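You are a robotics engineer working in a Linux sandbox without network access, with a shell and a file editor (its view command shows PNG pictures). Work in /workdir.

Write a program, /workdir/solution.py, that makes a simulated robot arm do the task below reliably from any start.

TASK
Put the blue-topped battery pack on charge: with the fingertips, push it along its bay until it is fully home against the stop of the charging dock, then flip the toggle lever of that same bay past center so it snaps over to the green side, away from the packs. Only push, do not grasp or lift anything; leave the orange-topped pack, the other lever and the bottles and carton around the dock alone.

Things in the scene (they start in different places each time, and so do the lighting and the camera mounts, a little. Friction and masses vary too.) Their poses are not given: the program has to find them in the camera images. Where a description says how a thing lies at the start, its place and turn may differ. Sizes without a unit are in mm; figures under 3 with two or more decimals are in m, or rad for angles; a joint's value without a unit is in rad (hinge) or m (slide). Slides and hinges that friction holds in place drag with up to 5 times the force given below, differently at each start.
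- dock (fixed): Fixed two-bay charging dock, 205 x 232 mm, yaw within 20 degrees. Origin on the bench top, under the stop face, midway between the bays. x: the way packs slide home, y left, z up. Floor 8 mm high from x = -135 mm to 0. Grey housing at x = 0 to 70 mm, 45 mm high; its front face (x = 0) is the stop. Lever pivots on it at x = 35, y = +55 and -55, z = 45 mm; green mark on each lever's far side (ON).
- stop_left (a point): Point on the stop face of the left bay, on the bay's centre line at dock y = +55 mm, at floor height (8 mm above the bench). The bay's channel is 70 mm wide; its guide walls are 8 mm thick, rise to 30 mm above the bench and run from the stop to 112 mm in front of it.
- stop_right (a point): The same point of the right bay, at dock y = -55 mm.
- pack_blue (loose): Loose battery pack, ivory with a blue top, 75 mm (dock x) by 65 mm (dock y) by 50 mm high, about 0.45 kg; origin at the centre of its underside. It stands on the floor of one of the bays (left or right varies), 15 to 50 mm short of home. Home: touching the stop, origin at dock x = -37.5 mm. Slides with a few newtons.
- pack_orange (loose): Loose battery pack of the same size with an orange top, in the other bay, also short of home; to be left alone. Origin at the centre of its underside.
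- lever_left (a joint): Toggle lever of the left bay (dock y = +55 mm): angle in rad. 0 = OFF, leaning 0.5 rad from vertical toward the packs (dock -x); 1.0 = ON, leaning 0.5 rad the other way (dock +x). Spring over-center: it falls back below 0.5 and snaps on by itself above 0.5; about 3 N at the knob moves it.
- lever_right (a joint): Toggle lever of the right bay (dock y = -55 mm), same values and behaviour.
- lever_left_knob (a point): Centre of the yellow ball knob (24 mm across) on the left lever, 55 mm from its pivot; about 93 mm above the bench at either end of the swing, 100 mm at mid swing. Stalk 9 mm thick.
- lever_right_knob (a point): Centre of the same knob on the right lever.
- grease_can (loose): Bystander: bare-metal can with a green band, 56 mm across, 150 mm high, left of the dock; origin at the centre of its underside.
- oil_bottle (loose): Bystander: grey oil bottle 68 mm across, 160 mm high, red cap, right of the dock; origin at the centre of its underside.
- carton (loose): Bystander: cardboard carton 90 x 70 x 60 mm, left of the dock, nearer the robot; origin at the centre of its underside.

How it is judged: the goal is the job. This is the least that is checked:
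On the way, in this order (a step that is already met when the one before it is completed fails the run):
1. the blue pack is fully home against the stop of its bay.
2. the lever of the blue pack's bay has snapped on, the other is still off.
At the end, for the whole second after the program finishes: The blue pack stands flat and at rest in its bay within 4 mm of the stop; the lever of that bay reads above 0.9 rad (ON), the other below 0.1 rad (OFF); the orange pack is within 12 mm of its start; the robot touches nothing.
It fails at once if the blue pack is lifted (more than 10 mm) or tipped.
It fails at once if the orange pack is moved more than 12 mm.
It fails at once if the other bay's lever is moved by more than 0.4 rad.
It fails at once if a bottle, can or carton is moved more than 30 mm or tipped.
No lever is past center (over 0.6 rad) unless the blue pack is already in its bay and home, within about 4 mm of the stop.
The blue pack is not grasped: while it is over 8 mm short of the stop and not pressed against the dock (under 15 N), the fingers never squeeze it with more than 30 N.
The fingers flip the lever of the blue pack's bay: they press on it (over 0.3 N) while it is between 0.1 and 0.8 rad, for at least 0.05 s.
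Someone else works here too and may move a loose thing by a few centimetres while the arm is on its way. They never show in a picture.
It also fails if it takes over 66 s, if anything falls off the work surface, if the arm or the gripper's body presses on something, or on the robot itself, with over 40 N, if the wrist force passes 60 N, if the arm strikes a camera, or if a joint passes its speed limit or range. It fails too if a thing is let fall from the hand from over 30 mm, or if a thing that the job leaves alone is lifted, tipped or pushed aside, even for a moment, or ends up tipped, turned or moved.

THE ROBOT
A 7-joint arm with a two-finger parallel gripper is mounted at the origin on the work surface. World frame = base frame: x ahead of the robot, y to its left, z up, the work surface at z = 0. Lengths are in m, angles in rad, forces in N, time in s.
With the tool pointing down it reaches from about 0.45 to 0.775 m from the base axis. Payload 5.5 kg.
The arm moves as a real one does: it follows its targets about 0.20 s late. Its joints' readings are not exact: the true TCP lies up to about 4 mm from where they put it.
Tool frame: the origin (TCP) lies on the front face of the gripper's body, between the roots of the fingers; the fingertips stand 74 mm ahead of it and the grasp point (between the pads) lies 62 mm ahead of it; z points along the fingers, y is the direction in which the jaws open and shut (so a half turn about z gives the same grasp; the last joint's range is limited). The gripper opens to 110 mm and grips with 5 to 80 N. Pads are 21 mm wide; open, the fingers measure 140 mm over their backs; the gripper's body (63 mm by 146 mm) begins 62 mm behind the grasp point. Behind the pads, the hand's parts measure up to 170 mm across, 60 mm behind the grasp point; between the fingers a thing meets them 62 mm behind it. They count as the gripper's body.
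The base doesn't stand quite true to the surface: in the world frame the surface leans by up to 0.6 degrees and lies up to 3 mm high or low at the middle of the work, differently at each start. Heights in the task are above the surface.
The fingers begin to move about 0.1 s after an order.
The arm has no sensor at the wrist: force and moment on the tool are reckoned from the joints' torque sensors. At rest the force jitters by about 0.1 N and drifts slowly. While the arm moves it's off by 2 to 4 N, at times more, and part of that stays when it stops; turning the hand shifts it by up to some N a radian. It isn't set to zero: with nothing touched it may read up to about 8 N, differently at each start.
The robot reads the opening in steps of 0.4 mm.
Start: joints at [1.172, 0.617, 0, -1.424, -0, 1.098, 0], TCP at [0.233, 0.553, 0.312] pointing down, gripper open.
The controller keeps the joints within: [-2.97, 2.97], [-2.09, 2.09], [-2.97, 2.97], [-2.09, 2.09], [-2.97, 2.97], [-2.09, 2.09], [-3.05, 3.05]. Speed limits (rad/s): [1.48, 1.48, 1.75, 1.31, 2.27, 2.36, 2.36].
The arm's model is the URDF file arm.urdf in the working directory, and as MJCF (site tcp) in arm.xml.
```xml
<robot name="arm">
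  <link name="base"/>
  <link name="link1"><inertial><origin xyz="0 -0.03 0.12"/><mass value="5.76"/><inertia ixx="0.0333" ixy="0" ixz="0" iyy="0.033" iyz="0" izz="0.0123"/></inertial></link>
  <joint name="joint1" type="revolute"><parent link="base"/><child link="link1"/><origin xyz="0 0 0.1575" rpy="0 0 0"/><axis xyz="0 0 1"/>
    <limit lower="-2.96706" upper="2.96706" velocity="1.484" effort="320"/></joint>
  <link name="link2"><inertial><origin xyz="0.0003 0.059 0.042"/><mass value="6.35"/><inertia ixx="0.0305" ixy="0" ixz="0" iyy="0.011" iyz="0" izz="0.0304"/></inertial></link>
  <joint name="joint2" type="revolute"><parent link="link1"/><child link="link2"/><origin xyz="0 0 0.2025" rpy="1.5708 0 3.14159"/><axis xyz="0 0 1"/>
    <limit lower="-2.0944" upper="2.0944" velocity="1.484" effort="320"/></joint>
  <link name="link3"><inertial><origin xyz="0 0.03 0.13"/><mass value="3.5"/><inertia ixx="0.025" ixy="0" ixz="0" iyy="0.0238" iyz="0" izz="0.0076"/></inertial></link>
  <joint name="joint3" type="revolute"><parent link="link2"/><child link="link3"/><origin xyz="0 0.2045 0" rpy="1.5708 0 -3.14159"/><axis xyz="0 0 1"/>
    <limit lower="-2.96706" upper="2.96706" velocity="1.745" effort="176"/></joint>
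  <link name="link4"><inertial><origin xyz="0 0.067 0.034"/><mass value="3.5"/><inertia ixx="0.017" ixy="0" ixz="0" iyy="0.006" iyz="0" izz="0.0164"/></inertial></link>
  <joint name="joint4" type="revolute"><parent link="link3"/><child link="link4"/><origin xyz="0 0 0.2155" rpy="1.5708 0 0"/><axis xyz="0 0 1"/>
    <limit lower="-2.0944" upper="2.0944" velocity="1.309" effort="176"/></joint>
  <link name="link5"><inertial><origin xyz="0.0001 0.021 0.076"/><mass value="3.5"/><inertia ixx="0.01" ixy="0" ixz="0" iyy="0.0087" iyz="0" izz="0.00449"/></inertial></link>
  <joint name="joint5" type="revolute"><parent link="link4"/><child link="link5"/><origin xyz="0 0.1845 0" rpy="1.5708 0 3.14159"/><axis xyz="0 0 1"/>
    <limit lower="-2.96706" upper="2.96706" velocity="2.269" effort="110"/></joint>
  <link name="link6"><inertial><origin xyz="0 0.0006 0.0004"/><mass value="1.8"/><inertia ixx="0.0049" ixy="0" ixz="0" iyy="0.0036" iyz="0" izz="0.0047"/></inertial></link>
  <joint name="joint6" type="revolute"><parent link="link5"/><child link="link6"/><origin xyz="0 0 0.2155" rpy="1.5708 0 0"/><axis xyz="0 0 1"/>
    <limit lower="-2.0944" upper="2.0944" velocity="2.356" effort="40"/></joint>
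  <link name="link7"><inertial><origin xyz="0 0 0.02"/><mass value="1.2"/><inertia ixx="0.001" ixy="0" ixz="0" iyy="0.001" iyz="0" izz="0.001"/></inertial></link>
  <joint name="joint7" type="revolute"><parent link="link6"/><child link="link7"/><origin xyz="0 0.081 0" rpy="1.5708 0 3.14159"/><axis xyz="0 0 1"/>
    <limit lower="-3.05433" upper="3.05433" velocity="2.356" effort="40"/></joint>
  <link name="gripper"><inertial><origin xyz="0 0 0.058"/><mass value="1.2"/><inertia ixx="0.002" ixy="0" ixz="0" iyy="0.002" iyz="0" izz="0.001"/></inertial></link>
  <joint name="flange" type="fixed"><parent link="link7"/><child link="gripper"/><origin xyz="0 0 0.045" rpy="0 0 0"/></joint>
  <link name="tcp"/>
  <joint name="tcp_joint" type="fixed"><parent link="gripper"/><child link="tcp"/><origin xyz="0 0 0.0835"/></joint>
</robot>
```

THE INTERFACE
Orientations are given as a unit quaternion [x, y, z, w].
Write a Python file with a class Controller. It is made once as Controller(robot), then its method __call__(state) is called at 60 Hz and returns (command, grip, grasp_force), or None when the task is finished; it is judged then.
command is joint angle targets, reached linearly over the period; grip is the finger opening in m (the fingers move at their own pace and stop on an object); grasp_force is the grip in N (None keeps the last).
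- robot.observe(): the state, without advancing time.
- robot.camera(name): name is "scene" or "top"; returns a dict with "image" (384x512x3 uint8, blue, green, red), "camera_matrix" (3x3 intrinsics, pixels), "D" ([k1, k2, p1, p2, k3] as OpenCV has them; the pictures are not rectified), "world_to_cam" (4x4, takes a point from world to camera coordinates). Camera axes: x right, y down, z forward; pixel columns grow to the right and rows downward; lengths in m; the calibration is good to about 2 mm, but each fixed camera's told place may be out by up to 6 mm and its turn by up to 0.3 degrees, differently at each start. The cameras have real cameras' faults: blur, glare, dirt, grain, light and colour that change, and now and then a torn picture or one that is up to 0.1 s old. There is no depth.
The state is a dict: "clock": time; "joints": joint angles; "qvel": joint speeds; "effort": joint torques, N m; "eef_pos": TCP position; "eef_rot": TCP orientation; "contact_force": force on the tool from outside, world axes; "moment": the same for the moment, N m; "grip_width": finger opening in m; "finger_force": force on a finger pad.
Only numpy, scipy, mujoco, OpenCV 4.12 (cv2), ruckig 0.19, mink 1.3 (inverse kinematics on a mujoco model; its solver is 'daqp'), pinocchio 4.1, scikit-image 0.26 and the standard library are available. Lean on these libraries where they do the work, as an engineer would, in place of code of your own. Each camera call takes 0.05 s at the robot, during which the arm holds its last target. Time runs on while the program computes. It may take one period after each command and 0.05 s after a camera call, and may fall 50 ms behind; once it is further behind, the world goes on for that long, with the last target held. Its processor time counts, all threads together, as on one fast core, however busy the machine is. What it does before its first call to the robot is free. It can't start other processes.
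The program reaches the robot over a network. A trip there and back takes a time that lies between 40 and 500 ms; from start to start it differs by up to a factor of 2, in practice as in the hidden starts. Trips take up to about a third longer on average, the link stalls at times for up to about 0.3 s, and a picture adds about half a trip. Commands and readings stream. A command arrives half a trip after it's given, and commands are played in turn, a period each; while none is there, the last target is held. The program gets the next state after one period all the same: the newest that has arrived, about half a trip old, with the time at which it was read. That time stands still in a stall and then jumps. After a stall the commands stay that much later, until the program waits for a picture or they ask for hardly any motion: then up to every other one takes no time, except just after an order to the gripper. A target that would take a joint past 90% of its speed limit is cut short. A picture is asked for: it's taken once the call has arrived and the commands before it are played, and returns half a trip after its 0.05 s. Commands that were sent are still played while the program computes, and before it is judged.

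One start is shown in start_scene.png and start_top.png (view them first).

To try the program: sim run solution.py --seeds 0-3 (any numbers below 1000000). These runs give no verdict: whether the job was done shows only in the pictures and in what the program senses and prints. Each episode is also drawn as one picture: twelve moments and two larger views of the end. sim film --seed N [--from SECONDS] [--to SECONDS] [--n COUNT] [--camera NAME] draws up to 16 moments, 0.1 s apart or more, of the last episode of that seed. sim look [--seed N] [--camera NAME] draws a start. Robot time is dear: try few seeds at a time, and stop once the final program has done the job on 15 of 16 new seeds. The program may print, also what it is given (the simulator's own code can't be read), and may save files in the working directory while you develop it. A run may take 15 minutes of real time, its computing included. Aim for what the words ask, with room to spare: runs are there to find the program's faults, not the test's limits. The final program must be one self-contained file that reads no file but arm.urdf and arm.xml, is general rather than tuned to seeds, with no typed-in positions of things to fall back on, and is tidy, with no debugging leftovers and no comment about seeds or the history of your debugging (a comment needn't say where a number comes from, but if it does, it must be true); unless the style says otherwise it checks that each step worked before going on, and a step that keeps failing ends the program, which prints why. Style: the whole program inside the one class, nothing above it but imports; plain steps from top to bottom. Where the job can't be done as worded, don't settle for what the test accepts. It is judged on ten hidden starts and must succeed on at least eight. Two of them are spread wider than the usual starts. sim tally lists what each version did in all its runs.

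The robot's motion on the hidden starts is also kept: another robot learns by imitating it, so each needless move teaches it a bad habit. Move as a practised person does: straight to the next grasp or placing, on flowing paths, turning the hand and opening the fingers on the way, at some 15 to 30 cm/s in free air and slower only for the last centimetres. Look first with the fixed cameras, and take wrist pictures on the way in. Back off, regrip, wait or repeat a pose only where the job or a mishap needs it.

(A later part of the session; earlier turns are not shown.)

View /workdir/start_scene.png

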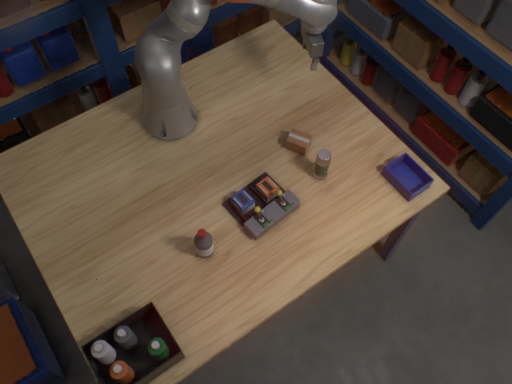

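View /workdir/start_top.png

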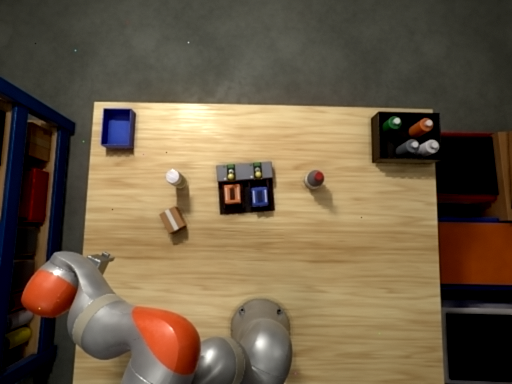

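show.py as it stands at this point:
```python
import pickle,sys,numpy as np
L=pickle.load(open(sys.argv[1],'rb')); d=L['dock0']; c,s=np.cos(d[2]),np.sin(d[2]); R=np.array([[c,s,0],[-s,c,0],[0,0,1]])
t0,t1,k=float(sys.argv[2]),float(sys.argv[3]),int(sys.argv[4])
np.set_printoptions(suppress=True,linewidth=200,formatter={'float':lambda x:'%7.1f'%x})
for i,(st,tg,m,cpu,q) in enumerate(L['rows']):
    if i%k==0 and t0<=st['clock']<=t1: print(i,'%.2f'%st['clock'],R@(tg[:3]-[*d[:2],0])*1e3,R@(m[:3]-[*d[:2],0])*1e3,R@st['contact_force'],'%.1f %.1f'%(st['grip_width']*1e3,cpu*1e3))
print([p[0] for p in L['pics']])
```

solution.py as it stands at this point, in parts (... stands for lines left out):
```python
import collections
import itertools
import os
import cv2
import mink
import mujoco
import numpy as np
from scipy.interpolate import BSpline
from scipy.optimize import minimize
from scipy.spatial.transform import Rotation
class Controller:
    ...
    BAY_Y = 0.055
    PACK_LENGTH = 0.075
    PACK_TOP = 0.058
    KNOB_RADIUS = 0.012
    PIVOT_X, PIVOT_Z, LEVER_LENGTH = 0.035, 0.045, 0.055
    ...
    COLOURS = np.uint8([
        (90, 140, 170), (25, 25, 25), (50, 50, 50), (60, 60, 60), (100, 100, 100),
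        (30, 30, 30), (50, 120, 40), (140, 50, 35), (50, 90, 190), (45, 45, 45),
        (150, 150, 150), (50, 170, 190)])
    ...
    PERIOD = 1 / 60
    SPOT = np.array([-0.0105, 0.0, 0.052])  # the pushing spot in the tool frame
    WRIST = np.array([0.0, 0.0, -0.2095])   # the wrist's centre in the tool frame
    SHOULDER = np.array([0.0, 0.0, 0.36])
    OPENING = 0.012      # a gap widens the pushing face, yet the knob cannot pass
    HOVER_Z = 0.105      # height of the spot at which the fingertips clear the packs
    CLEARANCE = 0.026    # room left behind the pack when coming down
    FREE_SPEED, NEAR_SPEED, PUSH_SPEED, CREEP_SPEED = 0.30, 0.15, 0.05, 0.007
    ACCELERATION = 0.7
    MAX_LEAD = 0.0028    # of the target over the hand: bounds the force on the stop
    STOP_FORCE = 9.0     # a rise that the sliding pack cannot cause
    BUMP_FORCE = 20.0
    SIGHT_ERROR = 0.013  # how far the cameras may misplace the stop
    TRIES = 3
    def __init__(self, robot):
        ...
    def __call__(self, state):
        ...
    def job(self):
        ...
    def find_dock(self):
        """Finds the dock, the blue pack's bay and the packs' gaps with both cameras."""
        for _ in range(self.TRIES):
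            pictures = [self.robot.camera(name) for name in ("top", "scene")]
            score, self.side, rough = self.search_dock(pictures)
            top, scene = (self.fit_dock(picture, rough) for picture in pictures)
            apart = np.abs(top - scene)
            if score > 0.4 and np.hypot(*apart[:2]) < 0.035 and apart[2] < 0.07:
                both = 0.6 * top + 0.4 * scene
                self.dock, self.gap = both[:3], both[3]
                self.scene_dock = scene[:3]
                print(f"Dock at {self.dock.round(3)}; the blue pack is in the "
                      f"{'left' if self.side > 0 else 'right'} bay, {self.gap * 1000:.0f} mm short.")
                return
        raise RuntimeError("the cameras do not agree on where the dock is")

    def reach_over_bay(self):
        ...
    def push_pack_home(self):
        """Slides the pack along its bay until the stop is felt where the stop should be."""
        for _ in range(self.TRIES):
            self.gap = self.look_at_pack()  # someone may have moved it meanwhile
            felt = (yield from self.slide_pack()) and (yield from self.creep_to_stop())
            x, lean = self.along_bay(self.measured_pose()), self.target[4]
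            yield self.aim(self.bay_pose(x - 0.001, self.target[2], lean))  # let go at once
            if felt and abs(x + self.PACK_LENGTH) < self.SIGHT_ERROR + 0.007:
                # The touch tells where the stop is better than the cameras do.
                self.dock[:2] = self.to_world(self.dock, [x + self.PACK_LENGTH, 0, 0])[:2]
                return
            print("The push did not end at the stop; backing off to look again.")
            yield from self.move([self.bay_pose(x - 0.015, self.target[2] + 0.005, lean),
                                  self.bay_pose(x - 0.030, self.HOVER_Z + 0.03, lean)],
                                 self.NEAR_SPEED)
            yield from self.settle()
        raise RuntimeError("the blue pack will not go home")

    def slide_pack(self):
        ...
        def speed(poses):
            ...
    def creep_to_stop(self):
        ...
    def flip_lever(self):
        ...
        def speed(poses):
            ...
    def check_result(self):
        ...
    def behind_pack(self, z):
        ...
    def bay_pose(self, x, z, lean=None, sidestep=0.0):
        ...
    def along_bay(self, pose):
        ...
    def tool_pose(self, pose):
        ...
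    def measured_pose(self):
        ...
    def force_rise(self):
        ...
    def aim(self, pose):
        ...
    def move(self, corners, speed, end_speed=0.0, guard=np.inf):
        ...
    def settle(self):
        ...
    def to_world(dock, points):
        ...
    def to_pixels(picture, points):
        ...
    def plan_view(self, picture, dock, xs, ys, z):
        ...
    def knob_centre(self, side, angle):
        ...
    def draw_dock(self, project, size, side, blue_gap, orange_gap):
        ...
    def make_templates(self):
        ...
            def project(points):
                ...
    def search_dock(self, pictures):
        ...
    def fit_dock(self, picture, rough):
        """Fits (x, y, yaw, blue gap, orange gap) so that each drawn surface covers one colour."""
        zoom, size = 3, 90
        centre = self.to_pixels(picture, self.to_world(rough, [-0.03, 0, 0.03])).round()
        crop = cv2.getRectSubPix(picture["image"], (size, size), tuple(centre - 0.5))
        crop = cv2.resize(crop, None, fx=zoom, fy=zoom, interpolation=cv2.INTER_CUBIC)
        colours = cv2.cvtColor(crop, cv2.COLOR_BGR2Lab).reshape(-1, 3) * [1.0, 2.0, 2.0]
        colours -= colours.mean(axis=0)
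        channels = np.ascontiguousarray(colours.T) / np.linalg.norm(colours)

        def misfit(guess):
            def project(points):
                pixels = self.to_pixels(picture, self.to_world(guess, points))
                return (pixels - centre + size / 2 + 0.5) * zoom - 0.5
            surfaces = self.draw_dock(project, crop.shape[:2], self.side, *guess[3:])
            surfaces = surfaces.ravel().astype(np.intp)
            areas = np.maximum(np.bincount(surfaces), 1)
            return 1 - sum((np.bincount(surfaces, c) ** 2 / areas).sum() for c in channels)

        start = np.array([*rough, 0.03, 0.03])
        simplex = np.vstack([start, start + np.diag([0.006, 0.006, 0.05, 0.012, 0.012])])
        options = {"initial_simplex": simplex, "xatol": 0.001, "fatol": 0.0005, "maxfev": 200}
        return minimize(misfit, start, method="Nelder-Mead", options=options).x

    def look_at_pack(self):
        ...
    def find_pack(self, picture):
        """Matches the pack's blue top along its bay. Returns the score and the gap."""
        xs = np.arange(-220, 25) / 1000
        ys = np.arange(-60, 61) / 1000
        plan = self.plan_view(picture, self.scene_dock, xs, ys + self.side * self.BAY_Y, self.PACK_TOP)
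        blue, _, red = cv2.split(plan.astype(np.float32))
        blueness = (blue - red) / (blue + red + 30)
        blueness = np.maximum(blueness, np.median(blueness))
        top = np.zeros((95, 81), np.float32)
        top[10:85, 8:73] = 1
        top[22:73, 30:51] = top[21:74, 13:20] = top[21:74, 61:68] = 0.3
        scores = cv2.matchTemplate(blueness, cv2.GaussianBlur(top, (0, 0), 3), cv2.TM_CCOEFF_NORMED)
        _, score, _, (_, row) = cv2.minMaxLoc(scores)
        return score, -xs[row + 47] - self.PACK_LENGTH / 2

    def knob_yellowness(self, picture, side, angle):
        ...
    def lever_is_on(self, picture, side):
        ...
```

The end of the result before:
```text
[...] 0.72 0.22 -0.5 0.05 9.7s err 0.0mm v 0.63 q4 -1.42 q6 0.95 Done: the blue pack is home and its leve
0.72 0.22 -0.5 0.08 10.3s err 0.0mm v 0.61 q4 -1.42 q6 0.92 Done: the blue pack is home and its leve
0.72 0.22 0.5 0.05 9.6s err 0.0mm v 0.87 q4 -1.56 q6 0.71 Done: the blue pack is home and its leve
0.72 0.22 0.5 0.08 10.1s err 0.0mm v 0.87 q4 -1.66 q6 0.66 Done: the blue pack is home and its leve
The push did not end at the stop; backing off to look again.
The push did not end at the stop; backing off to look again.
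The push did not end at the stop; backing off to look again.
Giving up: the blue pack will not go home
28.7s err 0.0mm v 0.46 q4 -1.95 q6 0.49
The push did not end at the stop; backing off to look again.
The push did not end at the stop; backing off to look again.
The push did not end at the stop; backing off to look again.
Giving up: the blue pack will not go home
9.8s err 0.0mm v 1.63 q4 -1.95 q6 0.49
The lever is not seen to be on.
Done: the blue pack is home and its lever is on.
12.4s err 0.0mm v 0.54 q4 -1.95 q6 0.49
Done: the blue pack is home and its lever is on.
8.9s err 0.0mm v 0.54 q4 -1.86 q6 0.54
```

```bash
cd /workdir; python - <<'E'
s=open('solution.py').read()
s=s.replace('''            x, lean = self.along_bay(self.measured_pose()), self.target[4]
            yield self.aim(self.bay_pose(x - 0.001, self.target[2], lean))  # let go at once
''','''            hand = self.measured_pose()
            x, z, lean = self.along_bay(hand), hand[2], hand[4]
            yield self.aim(self.bay_pose(x - 0.001, z, lean))  # ease off at once
''').replace("self.target[2] + 0.005, lean)","z + 0.005, lean)")
open('solution.py','w').write(s)
E
mkdir -p old; mv logs/* old/; cat solution.py tail.py > dev.py; sim run dev.py --seeds 100-107 2>&1| grep -v -e drawn -e knob | cut -c1-200
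cat > diff.py <<'E'
import pickle,sys,cv2,numpy as np
from solution import Controller
c=Controller(None); rows=[]
for f in sys.argv[1:]:
    L=pickle.load(open(f,'rb')); t=[]
    P=[x for x in L['pics'] if x[1]=='scene']
    for i,n,p in (P[0],P[1],P[-1]):
        t.append(c.plan_view(p,L['scene_dock'],np.arange(.17,-.25,-.0015),np.arange(.42,-.38,-.0015),.058))
    rows.append(np.hstack(t))
cv2.imwrite('z.png',np.vstack(rows))
E
python diff.py logs/*.pkl
```

View /workdir/z.png

```text
seed 100: ran (10.39 s, 0.57 s of it while the program computed)
  peaks (forces smoothed over 0.04 s; joint_speed as a share of its limit): {'wrist_N': 29.36, 'joint_speed': 0.33}
  printed:
    logs/1799214022221860923.pkl
    Dock at [ 0.529  0.042 -0.309]; the blue pack is in the left bay, 24 mm short.
      t=3.33 pack [0.7017 0.0295]
      t=8.84 pack [0.7759 0.0115]
    Giving up: the lever is on, but the blue pack is not seen to be home
      touch shift mm [-10.4   3.3]
seed 101: ran (11.89 s, 0.56 s of it while the program computed)
  peaks (forces smoothed over 0.04 s; joint_speed as a share of its limit): {'wrist_N': 36.97, 'joint_speed': 0.43}
  printed:
    logs/1799214022226714757.pkl
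    Dock at [ 0.614 -0.024  0.066]; the blue pack is in the right bay, 22 mm short.
      t=3.97 pack [0.8408 0.0195]
      t=10.26 pack [0.8553 0.0025]
    Done: the blue pack is home and its lever is on.
      touch shift mm [-7.7 -0.5]
seed 102: ran (11.98 s, 0.62 s of it while the program computed)
  peaks (forces smoothed over 0.04 s; joint_speed as a share of its limit): {'wrist_N': 34.47, 'joint_speed': 0.39}
  printed:
    logs/1799214022227941688.pkl
    Dock at [ 0.579  0.031 -0.126]; the blue pack is in the right bay, 16 mm short.
      t=3.79 pack [0.8166 0.0175]
      t=10.37 pack [8.735e-01 5.000e-04]
    Done: the blue pack is home and its lever is on.
      touch shift mm [-5.6  0.7]
seed 103: ran (11.36 s, 0.57 s of it while the program computed)
  peaks (forces smoothed over 0.04 s; joint_speed as a share of its limit): {'wrist_N': 33.07, 'joint_speed': 0.43}
  printed:
    logs/1799214022241022007.pkl
    Dock at [ 0.531 -0.063  0.231]; the blue pack is in the left bay, 23 mm short.
      t=3.63 pack [0.8618 0.0205]
      t=9.84 pack [0.8402 0.0015]
    Done: the blue pack is home and its lever is on.
      touch shift mm [-7.8 -1.8]
seed 104: ran (12.05 s, 0.48 s of it while the program computed)
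  peaks (forces smoothed over 0.04 s; joint_speed as a share of its limit): {'wrist_N': 33.31, 'joint_speed': 0.39}
  printed:
    logs/1799214032206775415.pkl
    Dock at [ 0.582 -0.01  -0.244]; the blue pack is in the left bay, 37 mm short.
      t=3.42 pack [0.8965 0.0345]
      t=10.49 pack [ 8.687e-01 -5.000e-04]
    Done: the blue pack is home and its lever is on.
      touch shift mm [-1.8  0.4]
seed 105: ran (11.62 s, 0.57 s of it while the program computed)
  peaks (forces smoothed over 0.04 s; joint_speed as a share of its limit): {'wrist_N': 31.29, 'joint_speed': 0.45}
  printed:
    logs/1799214032753635266.pkl
    Dock at [0.637 0.067 0.002]; the blue pack is in the right bay, 28 mm short.
      t=3.68 pack [0.8787 0.0285]
      t=10.09 pack [ 8.298e-01 -5.000e-04]
    Done: the blue pack is home and its lever is on.
      touch shift mm [-4.5 -0. ]
seed 106: ran (12.17 s, 0.66 s of it while the program computed)
  peaks (forces smoothed over 0.04 s; joint_speed as a share of its limit): {'wrist_N': 34.07, 'joint_speed': 0.43}
  printed:
    logs/1799214033211206534.pkl
    Dock at [ 0.533 -0.122 -0.018]; the blue pack is in the left bay, 18 mm short.
      t=3.91 pack [0.8332 0.0175]
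      t=10.57 pack [8.409e-01 5.000e-04]
    Done: the blue pack is home and its lever is on.
      touch shift mm [-2.9  0.1]
seed 107: ran (12.47 s, 0.49 s of it while the program computed)
  peaks (forces smoothed over 0.04 s; joint_speed as a share of its limit): {'wrist_N': 26.67, 'joint_speed': 0.43}
  printed:
    logs/1799214034131175192.pkl
    Dock at [ 0.623 -0.1    0.148]; the blue pack is in the right bay, 46 mm short.
      t=4.09 pack [0.8759 0.0415]
      t=10.97 pack [ 8.526e-01 -5.000e-04]
    Done: the blue pack is home and its lever is on.
      touch shift mm [-3.3 -0.5]
8 run
```

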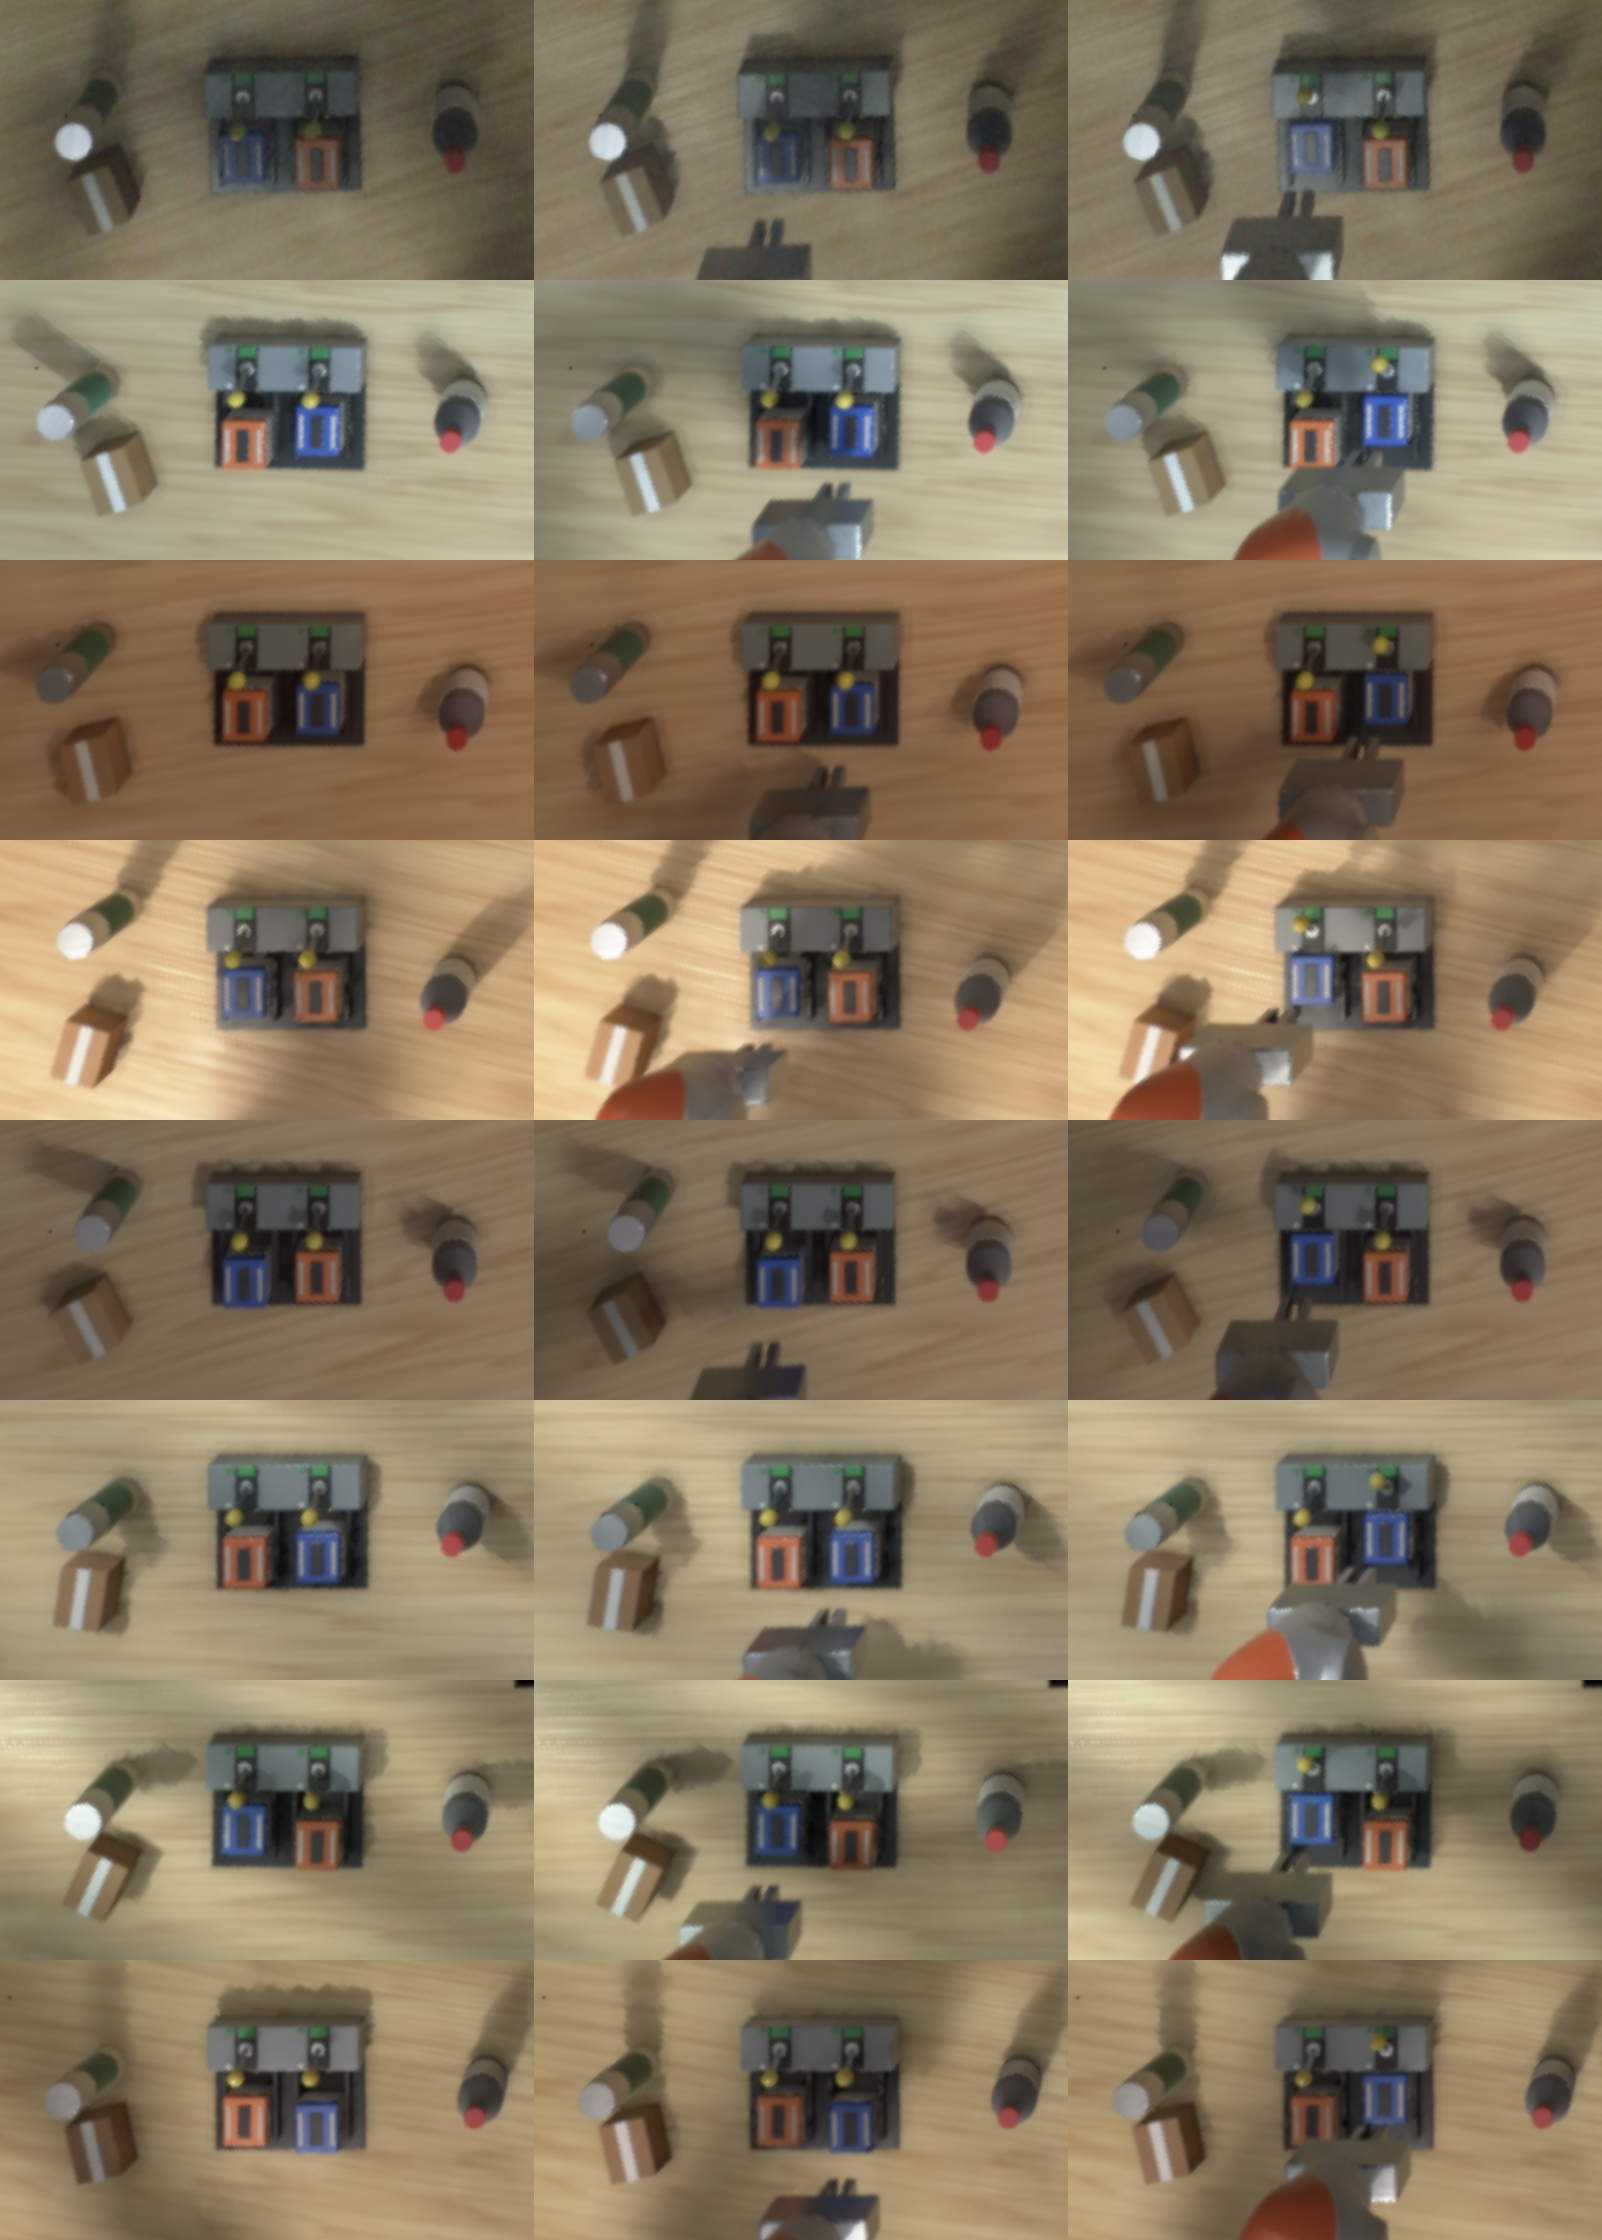

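```bash
cd /workdir; python show.py logs/1799214022221860923.pkl 4.2 8.2 6; cat > fitv.py <<'E'
import pickle,sys,glob,cv2,numpy as np,time
from solution import Controller
np.set_printoptions(suppress=True,linewidth=200)
c=Controller(None); T=[];S=[]
for f in sorted(glob.glob('logs/*.pkl'))+sorted(glob.glob('old/*.pkl')):
    L=pickle.load(open(f,'rb')); P=[x[2] for x in L['pics']]
    sc,c.side,r=c.search_dock(P[:2]); t=time.time(); a=c.fit_dock(P[0],r); b=c.fit_dock(P[1],r); t=time.time()-t; c.scene_dock=b[:3]
    u=np.array([np.cos(a[2]),np.sin(a[2])]); e=[(L['dock'][:2]-z[:2])@u*1e3 for z in(a,b)]; S.append(e)
    print('%.2f'%sc,np.round(e,1),'dyaw %.1f'%np.degrees(a[2]-b[2]),'gaps',(a[3:]*1e3).round(1),(b[3:]*1e3).round(1),'pack',[round(c.find_pack(p)[1]*1e3,1) for p in(P[1],P[2],P[-1])],'%.2f'%t)
    im=[]
    for p,z in((P[0],a),(P[1],b),(P[-1],b)):
        I=c.plan_view(p,z,np.arange(.1,-.16,-.001),np.arange(.14,-.14,-.001),.045); I=np.clip(I*(130/I.mean()),0,255).astype(np.uint8)
        cv2.rectangle(I,(24,30),(256,100),(0,0,255),1); im.append(I)
    T.append(np.vstack(im))
print(np.mean(S,0),np.std(S,0))
cv2.imwrite('z.png',np.vstack([np.hstack(T[:6]),np.hstack(T[6:12])]))
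E
python fitv.py
```

View /workdir/z.png

```text
186 4.28 [ -113.1    55.0    58.7] [ -128.6    55.0    69.7] [    1.0    -3.5    -2.1] 11.8 0.0
192 4.36 [ -108.1    55.0    58.4] [ -125.5    55.0    65.0] [    0.6    -3.3    -4.0] 11.8 0.0
198 4.48 [ -103.1    55.0    58.2] [ -118.8    55.0    60.9] [    2.8    -3.9     0.0] 11.8 0.0
204 4.56 [  -98.1    55.0    58.1] [ -115.0    55.0    59.7] [    3.1    -3.4    -2.7] 11.8 0.0
210 4.67 [  -93.1    55.0    58.0] [ -109.0    55.0    58.7] [    2.4    -2.1    -1.3] 11.8 0.0
216 4.78 [  -88.8    55.0    58.0] [ -103.6    55.0    58.3] [    0.5    -0.5    -1.5] 11.8 0.0
222 4.88 [  -88.0    55.0    58.0] [  -98.7    55.1    58.1] [   -0.1    -3.1    -0.6] 11.8 0.0
228 4.98 [  -88.0    55.0    58.0] [  -93.9    55.0    58.1] [    0.5    -3.1     0.7] 11.8 0.0
234 5.07 [  -88.0    55.0    58.0] [  -91.0    55.0    58.0] [    0.8    -3.5     1.1] 11.8 0.0
240 5.18 [  -87.3    55.0    58.0] [  -89.1    55.0    58.0] [    1.4    -3.5    -0.1] 11.8 0.0
246 5.28 [  -86.6    55.0    58.0] [  -88.5    55.0    58.0] [    0.4    -2.4    -1.1] 11.8 0.0
252 5.37 [  -85.9    55.0    58.0] [  -88.0    55.0    58.0] [    0.1    -2.3    -2.3] 11.8 0.0
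258 5.47 [  -85.2    55.0    58.0] [  -87.4    55.0    58.0] [    0.4    -3.0    -2.3] 11.8 0.9
264 5.58 [  -84.5    55.0    58.0] [  -86.7    55.0    58.0] [   -0.4    -2.9    -1.2] 11.8 0.0
270 5.67 [  -83.8    55.0    58.0] [  -86.1    55.0    58.0] [   -1.7    -3.8     1.0] 11.8 0.0
276 5.78 [  -87.3    55.0    58.1] [  -85.9    54.9    58.0] [  -10.1    -4.1     9.2] 11.8 2.7
282 5.87 [  -91.0    55.0    60.3] [  -85.7    54.9    57.9] [  -16.9    -4.3    17.2] 11.8 0.0
288 5.97 [  -96.5    55.0    70.4] [  -85.9    54.9    58.0] [   -7.3    -4.3     7.3] 11.8 0.0
294 6.08 [  -97.5    55.0    85.2] [  -87.5    55.0    58.8] [    3.3    -2.2    -1.8] 11.8 0.0
300 6.17 [  -93.9    55.0    99.3] [  -91.2    55.0    62.4] [    2.7    -2.1    -3.2] 11.8 0.0
306 6.28 [  -86.7    55.0   106.9] [  -94.8    55.0    71.9] [    2.6    -3.2    -1.9] 11.8 0.0
312 6.38 [  -75.0    55.0   108.3] [  -95.2    55.1    84.1] [    1.4    -3.5    -2.2] 11.8 0.7
318 6.48 [  -60.6    55.0   104.2] [  -92.2    55.2    95.4] [    2.0    -2.2     1.2] 11.8 1.0
324 6.57 [  -46.8    55.0    98.4] [  -86.8    55.2   101.8] [    1.1    -2.1    -0.3] 11.8 0.0
330 6.66 [  -35.1    55.0    93.6] [  -77.7    55.3   104.7] [    3.7    -1.5     0.3] 11.8 0.9
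336 6.77 [  -26.9    55.0    92.1] [  -64.3    55.3   103.3] [    2.4    -2.8    -1.7] 11.8 0.0
342 6.88 [  -21.4    55.0    92.8] [  -49.9    55.3    99.0] [    2.2    -3.2    -0.6] 11.8 0.0
348 6.97 [  -16.8    55.0    94.7] [  -39.8    55.2    95.7] [    4.1    -2.5    -1.8] 11.8 0.8
354 7.06 [  -12.4    55.0    97.1] [  -32.3    55.1    93.9] [    2.7    -2.9    -1.9] 11.8 0.0
360 7.17 [   -8.0    55.0    99.5] [  -24.3    55.1    93.5] [    3.2    -1.7    -2.9] 11.8 0.0
366 7.28 [   -3.4    55.0   101.7] [  -18.5    55.0    94.8] [    2.7    -1.5    -2.6] 11.8 0.0
372 7.38 [    2.4    55.0   103.7] [  -13.7    55.0    96.8] [    1.9    -3.0    -2.2] 11.8 0.0
378 7.47 [    9.6    55.0   105.0] [   -9.9    55.1    98.7] [   -7.0    -2.9     6.2] 11.8 0.0
384 7.58 [   17.6    55.0   105.7] [   -5.1    55.2   100.9] [   -4.7    -1.5     4.6] 11.8 0.0
390 7.68 [   25.6    55.0   105.9] [    1.3    55.2   103.0] [   -0.5    -1.5     0.2] 11.8 0.0
396 7.77 [   31.2    55.0   106.0] [    7.1    55.2   104.2] [    1.4    -2.2    -0.7] 11.8 0.0
402 7.87 [   31.7    55.0   106.8] [   14.6    55.1   105.1] [    1.2    -3.2    -1.4] 11.8 0.0
408 7.97 [   28.2    55.0   112.9] [   22.1    55.1   105.6] [    3.4    -2.6    -2.2] 11.8 0.0
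414 8.08 [   20.3    55.0   124.4] [   28.1    55.0   106.0] [    2.2    -2.1    -2.8] 11.8 0.0
420 8.18 [    6.5    55.0   140.2] [   29.3    55.0   108.0] [    2.7    -3.1    -3.0] 11.8 0.0
[0, 0, 146, 460]
0.62 [ -5.9 -18.5] dyaw 1.9 gaps [19.4 29.6] [31.2 39.2] pack [np.float64(30.5), np.float64(29.5), np.float64(11.5)] 0.49
0.69 [-8.4 -6.6] dyaw -1.3 gaps [21.9 45.3] [21.1 40.8] pack [np.float64(19.5), np.float64(19.5), np.float64(2.5)] 0.32
0.81 [-9.5  0.2] dyaw -0.1 gaps [16.4 25.8] [16.6 26.5] pack [np.float64(17.5), np.float64(17.5), np.float64(0.5)] 0.42
0.58 [-8.6 -7. ] dyaw -0.3 gaps [22.6 27.4] [23.5 90.3] pack [np.float64(21.5), np.float64(20.5), np.float64(1.5)] 0.34
0.71 [ 3.2 -9.5] dyaw 0.7 gaps [37.6 28.7] [35.7 27.5] pack [np.float64(34.5), np.float64(34.5), np.float64(-0.5)] 0.26
0.79 [-8.3  1.2] dyaw -0.3 gaps [26.6 34.8] [28.8 37.5] pack [np.float64(28.5), np.float64(28.5), np.float64(-0.5)] 0.31
0.76 [-4.6 -0.3] dyaw -0.9 gaps [18.3 39.5] [18.6 43.9] pack [np.float64(18.5), np.float64(17.5), np.float64(0.5)] 0.43
0.60 [-1.3 -6.5] dyaw -0.1 gaps [47.6 37.6] [44.5 36.7] pack [np.float64(41.5), np.float64(41.5), np.float64(-0.5)] 0.30
0.61 [-2.2 -0.7] dyaw -0.5 gaps [47.6 48.3] [48.4 49.7] pack [np.float64(45.5), np.float64(44.5), np.float64(-1.5)] 0.41
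0.72 [-3.9 -7.6] dyaw -0.9 gaps [24.  47.6] [24.7 44.7] pack [np.float64(24.5), np.float64(25.5), np.float64(1.5)] 0.28
0.76 [-9.3  0.8] dyaw -0.6 gaps [41.5 30.6] [40.4 33.2] pack [np.float64(38.5), np.float64(38.5), np.float64(0.5)] 0.27
0.68 [-1.9  8.4] dyaw 0.1 gaps [23.  31.9] [21.8 33.2] pack [np.float64(22.5), np.float64(21.5), np.float64(0.5)] 0.31
0.62 [ 0.2 -9.7] dyaw 0.4 gaps [32.7 43.6] [41.3 47.3] pack [np.float64(34.5), np.float64(34.5), np.float64(3.5)] 0.31
[-4.65685338 -4.30831344] [3.92207645 6.5286478 ]
```

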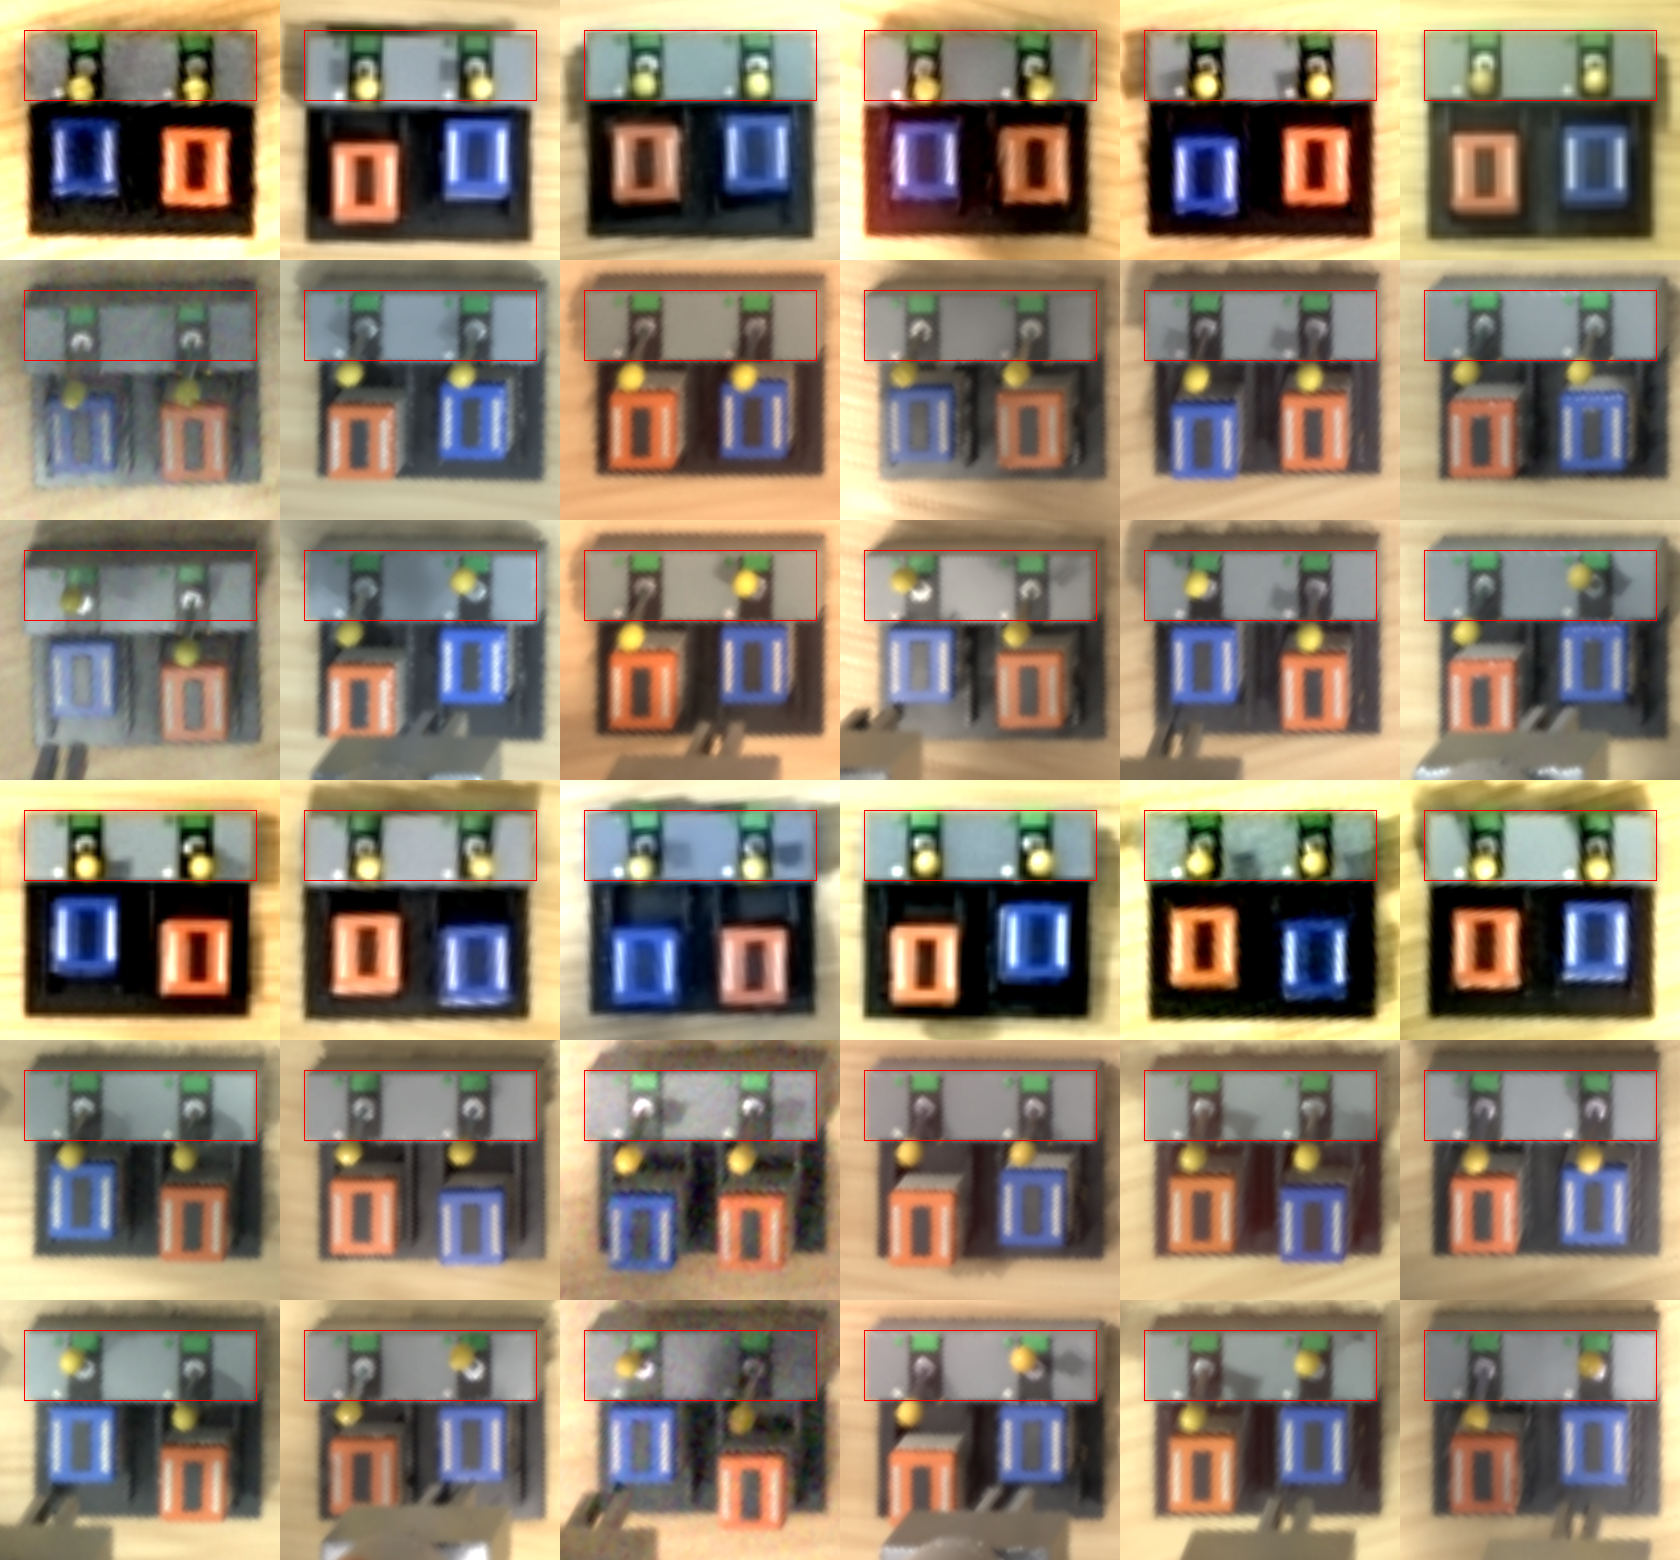

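```bash
cd /workdir; cat > var.py <<'E'
import pickle,sys,glob,cv2,numpy as np,time,re
np.set_printoptions(suppress=True,linewidth=200)
src=open('solution.py').read()
line="colours = cv2.cvtColor(crop, cv2.COLOR_BGR2Lab).reshape(-1, 3) * [1.0, 2.0, 2.0]"
V={'lab2':line,'lab4':line.replace('2.0','4.0'),'lab8':line.replace('2.0','8.0')}
for w in(.15,.3,.5):
    V['log%g'%w]="colours = np.log(crop.reshape(-1,3)+30.0); colours = colours - %g*colours.mean(axis=1,keepdims=True)"%(1-w)
    V['loghp%g'%w]="colours = np.log(crop+30.0); colours -= cv2.GaussianBlur(colours.mean(2),(0,0),25)[...,None]; colours=colours.reshape(-1,3); colours = colours - %g*colours.mean(axis=1,keepdims=True)"%(1-w)
Ls=[pickle.load(open(f,'rb')) for f in sorted(glob.glob('logs/*.pkl'))+sorted(glob.glob('old/*.pkl'))]
def go(k):
    ns={'__file__':'/workdir/solution.py'}; exec(src.replace(line,V[k]),ns); c=ns['Controller'](None); o=[]
    for L in Ls:
        P=[x[2] for x in L['pics']]; sc,c.side,r=c.search_dock(P[:2]); a=c.fit_dock(P[0],r); b=c.fit_dock(P[1],r)
        c.scene_dock=a[:3]; ga=c.find_pack(P[0])[1]; c.scene_dock=b[:3]; u=np.array([np.cos(a[2]),np.sin(a[2])])
        o.append([c.find_pack(P[-1])[1]*1e3,(a[3]-b[3])*1e3,(ga-c.find_pack(P[1])[1])*1e3,np.degrees(a[2]-b[2])]+[(L['dock'][:2]-z[:2])@u*1e3 for z in(a,b,.6*a+.4*b)])
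    o=np.array(o); return '%-10s'%k+str(o.mean(0).round(1))+str(o.std(0).round(1))+str(o[:,0].round(1))
from multiprocessing import Pool
print('\n'.join(Pool(4).map(go,list(V))))
E
python var.py
```

```text
lab2      [ 1.5 -1.3 -5.  -0.1 -4.7 -4.3 -4.5][3.2 4.1 3.8 0.8 3.9 6.5 3.2][11.5  2.5  0.5  1.5 -0.5 -0.5  0.5 -0.5 -1.5  1.5  0.5  0.5  3.5]
lab4      [-0.  -0.4 -3.4 -0.3 -4.6 -2.9 -3.9][1.  2.3 3.2 0.6 3.8 4.9 2.7][-0.5  0.5 -0.5 -0.5 -0.5  0.5  0.5 -1.5 -1.5  0.5  0.5 -0.5  2.5]
lab8      [-0.3  0.6 -3.  -0.1 -4.8 -2.8 -4. ][2.  2.3 3.  0.7 4.  5.6 3.1][-1.5 -1.5 -0.5  5.5 -1.5  0.5  0.5 -2.5 -2.5 -0.5  0.5 -1.5  0.5]
log0.15   [ 0.2 -0.1 -3.  -0.2 -5.5 -3.3 -4.6][2.  2.1 3.1 0.6 4.1 5.3 3.3][-1.5 -1.5 -0.5  5.5 -0.5  0.5  2.5 -2.5 -0.5  1.5  0.5 -0.5 -0.5]
loghp0.15 [-0.1  1.5 -1.8 -0.7 -6.4 -3.  -5. ][2.  3.2 3.5 1.4 4.2 5.7 3.2][-2.5 -0.5 -0.5  5.5 -1.5  2.5  0.5 -1.5 -1.5  0.5 -0.5 -1.5 -0.5]
log0.3    [ 0.1  0.8 -2.8 -0.2 -5.7 -3.  -4.6][0.9 2.3 3.3 0.7 3.9 5.  2.8][ 1.5  1.5 -0.5  0.5 -0.5  0.5  0.5 -1.5 -1.5 -0.5  0.5  0.5  0.5]
loghp0.3  [-0.5  1.1 -2.6 -0.3 -5.1 -2.4 -4. ][1.5 1.9 3.3 0.6 4.  5.1 2.8][-2.5  2.5 -0.5  0.5 -1.5  0.5 -0.5 -2.5 -2.5  1.5 -0.5 -0.5 -0.5]
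log0.5    [ 1.7 -2.4 -4.3 -0.2 -5.5 -4.7 -5.2][3.4 6.6 3.3 0.7 3.8 6.8 3.3][11.5  3.5 -0.5  5.5  0.5 -0.5  1.5 -0.5 -1.5  0.5  0.5 -0.5  2.5]
loghp0.5  [-0.4  0.8 -1.1 -0.3 -5.3 -2.5 -4.2][0.7 4.8 5.1 0.4 4.  4.7 2.7][-1.5  0.5 -0.5 -0.5 -0.5  0.5 -0.5 -1.5 -1.5  0.5  0.5 -0.5 -0.5]
```

```bash
cd /workdir; cat > fs.py <<'E'
import pickle,glob,sys,numpy as np
for f in sys.argv[1:]:
    L=pickle.load(open(f,'rb')); d=L['dock']; u=np.array([np.cos(d[2]),np.sin(d[2]),0]); R=L['rows']
    F=np.array([r[0]['contact_force'] for r in R]); P=np.array([r[2][:3] for r in R]); x=(P-[*d[:2],0])@u
    rise=np.array([F[i]-np.median(F[max(0,i-39):max(1,i-14)],0) for i in range(len(F))])
    low=np.where(P[:,2]<.062)[0]; k=low[np.argmax(x[low]>-.0756)]; sl=np.arange(low[0]-30,k-3)
    lev=(P[:,2]<.112)&(x>-.06); fl=np.linalg.norm(rise[lev],axis=1); over=(P[:,2]<.112)&(x>-.07)&(x<-.012)
    dt=np.diff([r[0]['clock'] for r in R])
    print('slide fx %.1f norm %.1f | stop peak %.1f | lever %.1f, xmax %.0f | over pack %.1f zmin %.0f | cpu max %.0f'%((-rise[sl]@u).max(),np.linalg.norm(rise[sl],axis=1).max(),(-rise[low]@u).max(),fl.max(),x[lev].max()*1e3,np.linalg.norm(rise[over],axis=1).max(),P[over,2].min()*1e3,max(r[3] for r in R[1:])*1e3))
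E
python fs.py logs/*.pkl old/17992139*.pkl
```

```text
slide fx 3.0 norm 4.0 | stop peak 19.5 | lever 15.6, xmax 40 | over pack 3.4 zmin 93 | cpu max 19
slide fx 6.6 norm 7.7 | stop peak 25.3 | lever 15.9, xmax 41 | over pack 4.0 zmin 93 | cpu max 15
slide fx 2.9 norm 4.3 | stop peak 21.1 | lever 17.8, xmax 40 | over pack 3.2 zmin 93 | cpu max 20
slide fx 3.5 norm 3.8 | stop peak 24.2 | lever 12.2, xmax 40 | over pack 4.1 zmin 93 | cpu max 20
slide fx 4.0 norm 5.5 | stop peak 23.8 | lever 12.7, xmax 40 | over pack 4.7 zmin 93 | cpu max 20
slide fx 3.4 norm 4.5 | stop peak 23.1 | lever 17.9, xmax 40 | over pack 4.0 zmin 93 | cpu max 18
slide fx 3.0 norm 5.2 | stop peak 21.6 | lever 17.5, xmax 40 | over pack 3.9 zmin 93 | cpu max 23
slide fx 4.0 norm 4.5 | stop peak 20.1 | lever 17.2, xmax 40 | over pack 3.8 zmin 93 | cpu max 21
slide fx 2.1 norm 3.9 | stop peak 21.1 | lever 15.3, xmax 40 | over pack 4.3 zmin 93 | cpu max 19
slide fx 3.9 norm 4.7 | stop peak 24.6 | lever 13.1, xmax 40 | over pack 3.9 zmin 93 | cpu max 17
slide fx 3.2 norm 4.3 | stop peak 20.5 | lever 11.7, xmax 40 | over pack 3.6 zmin 93 | cpu max 18
slide fx 2.6 norm 3.9 | stop peak 22.9 | lever 11.3, xmax 40 | over pack 4.3 zmin 93 | cpu max 20
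```

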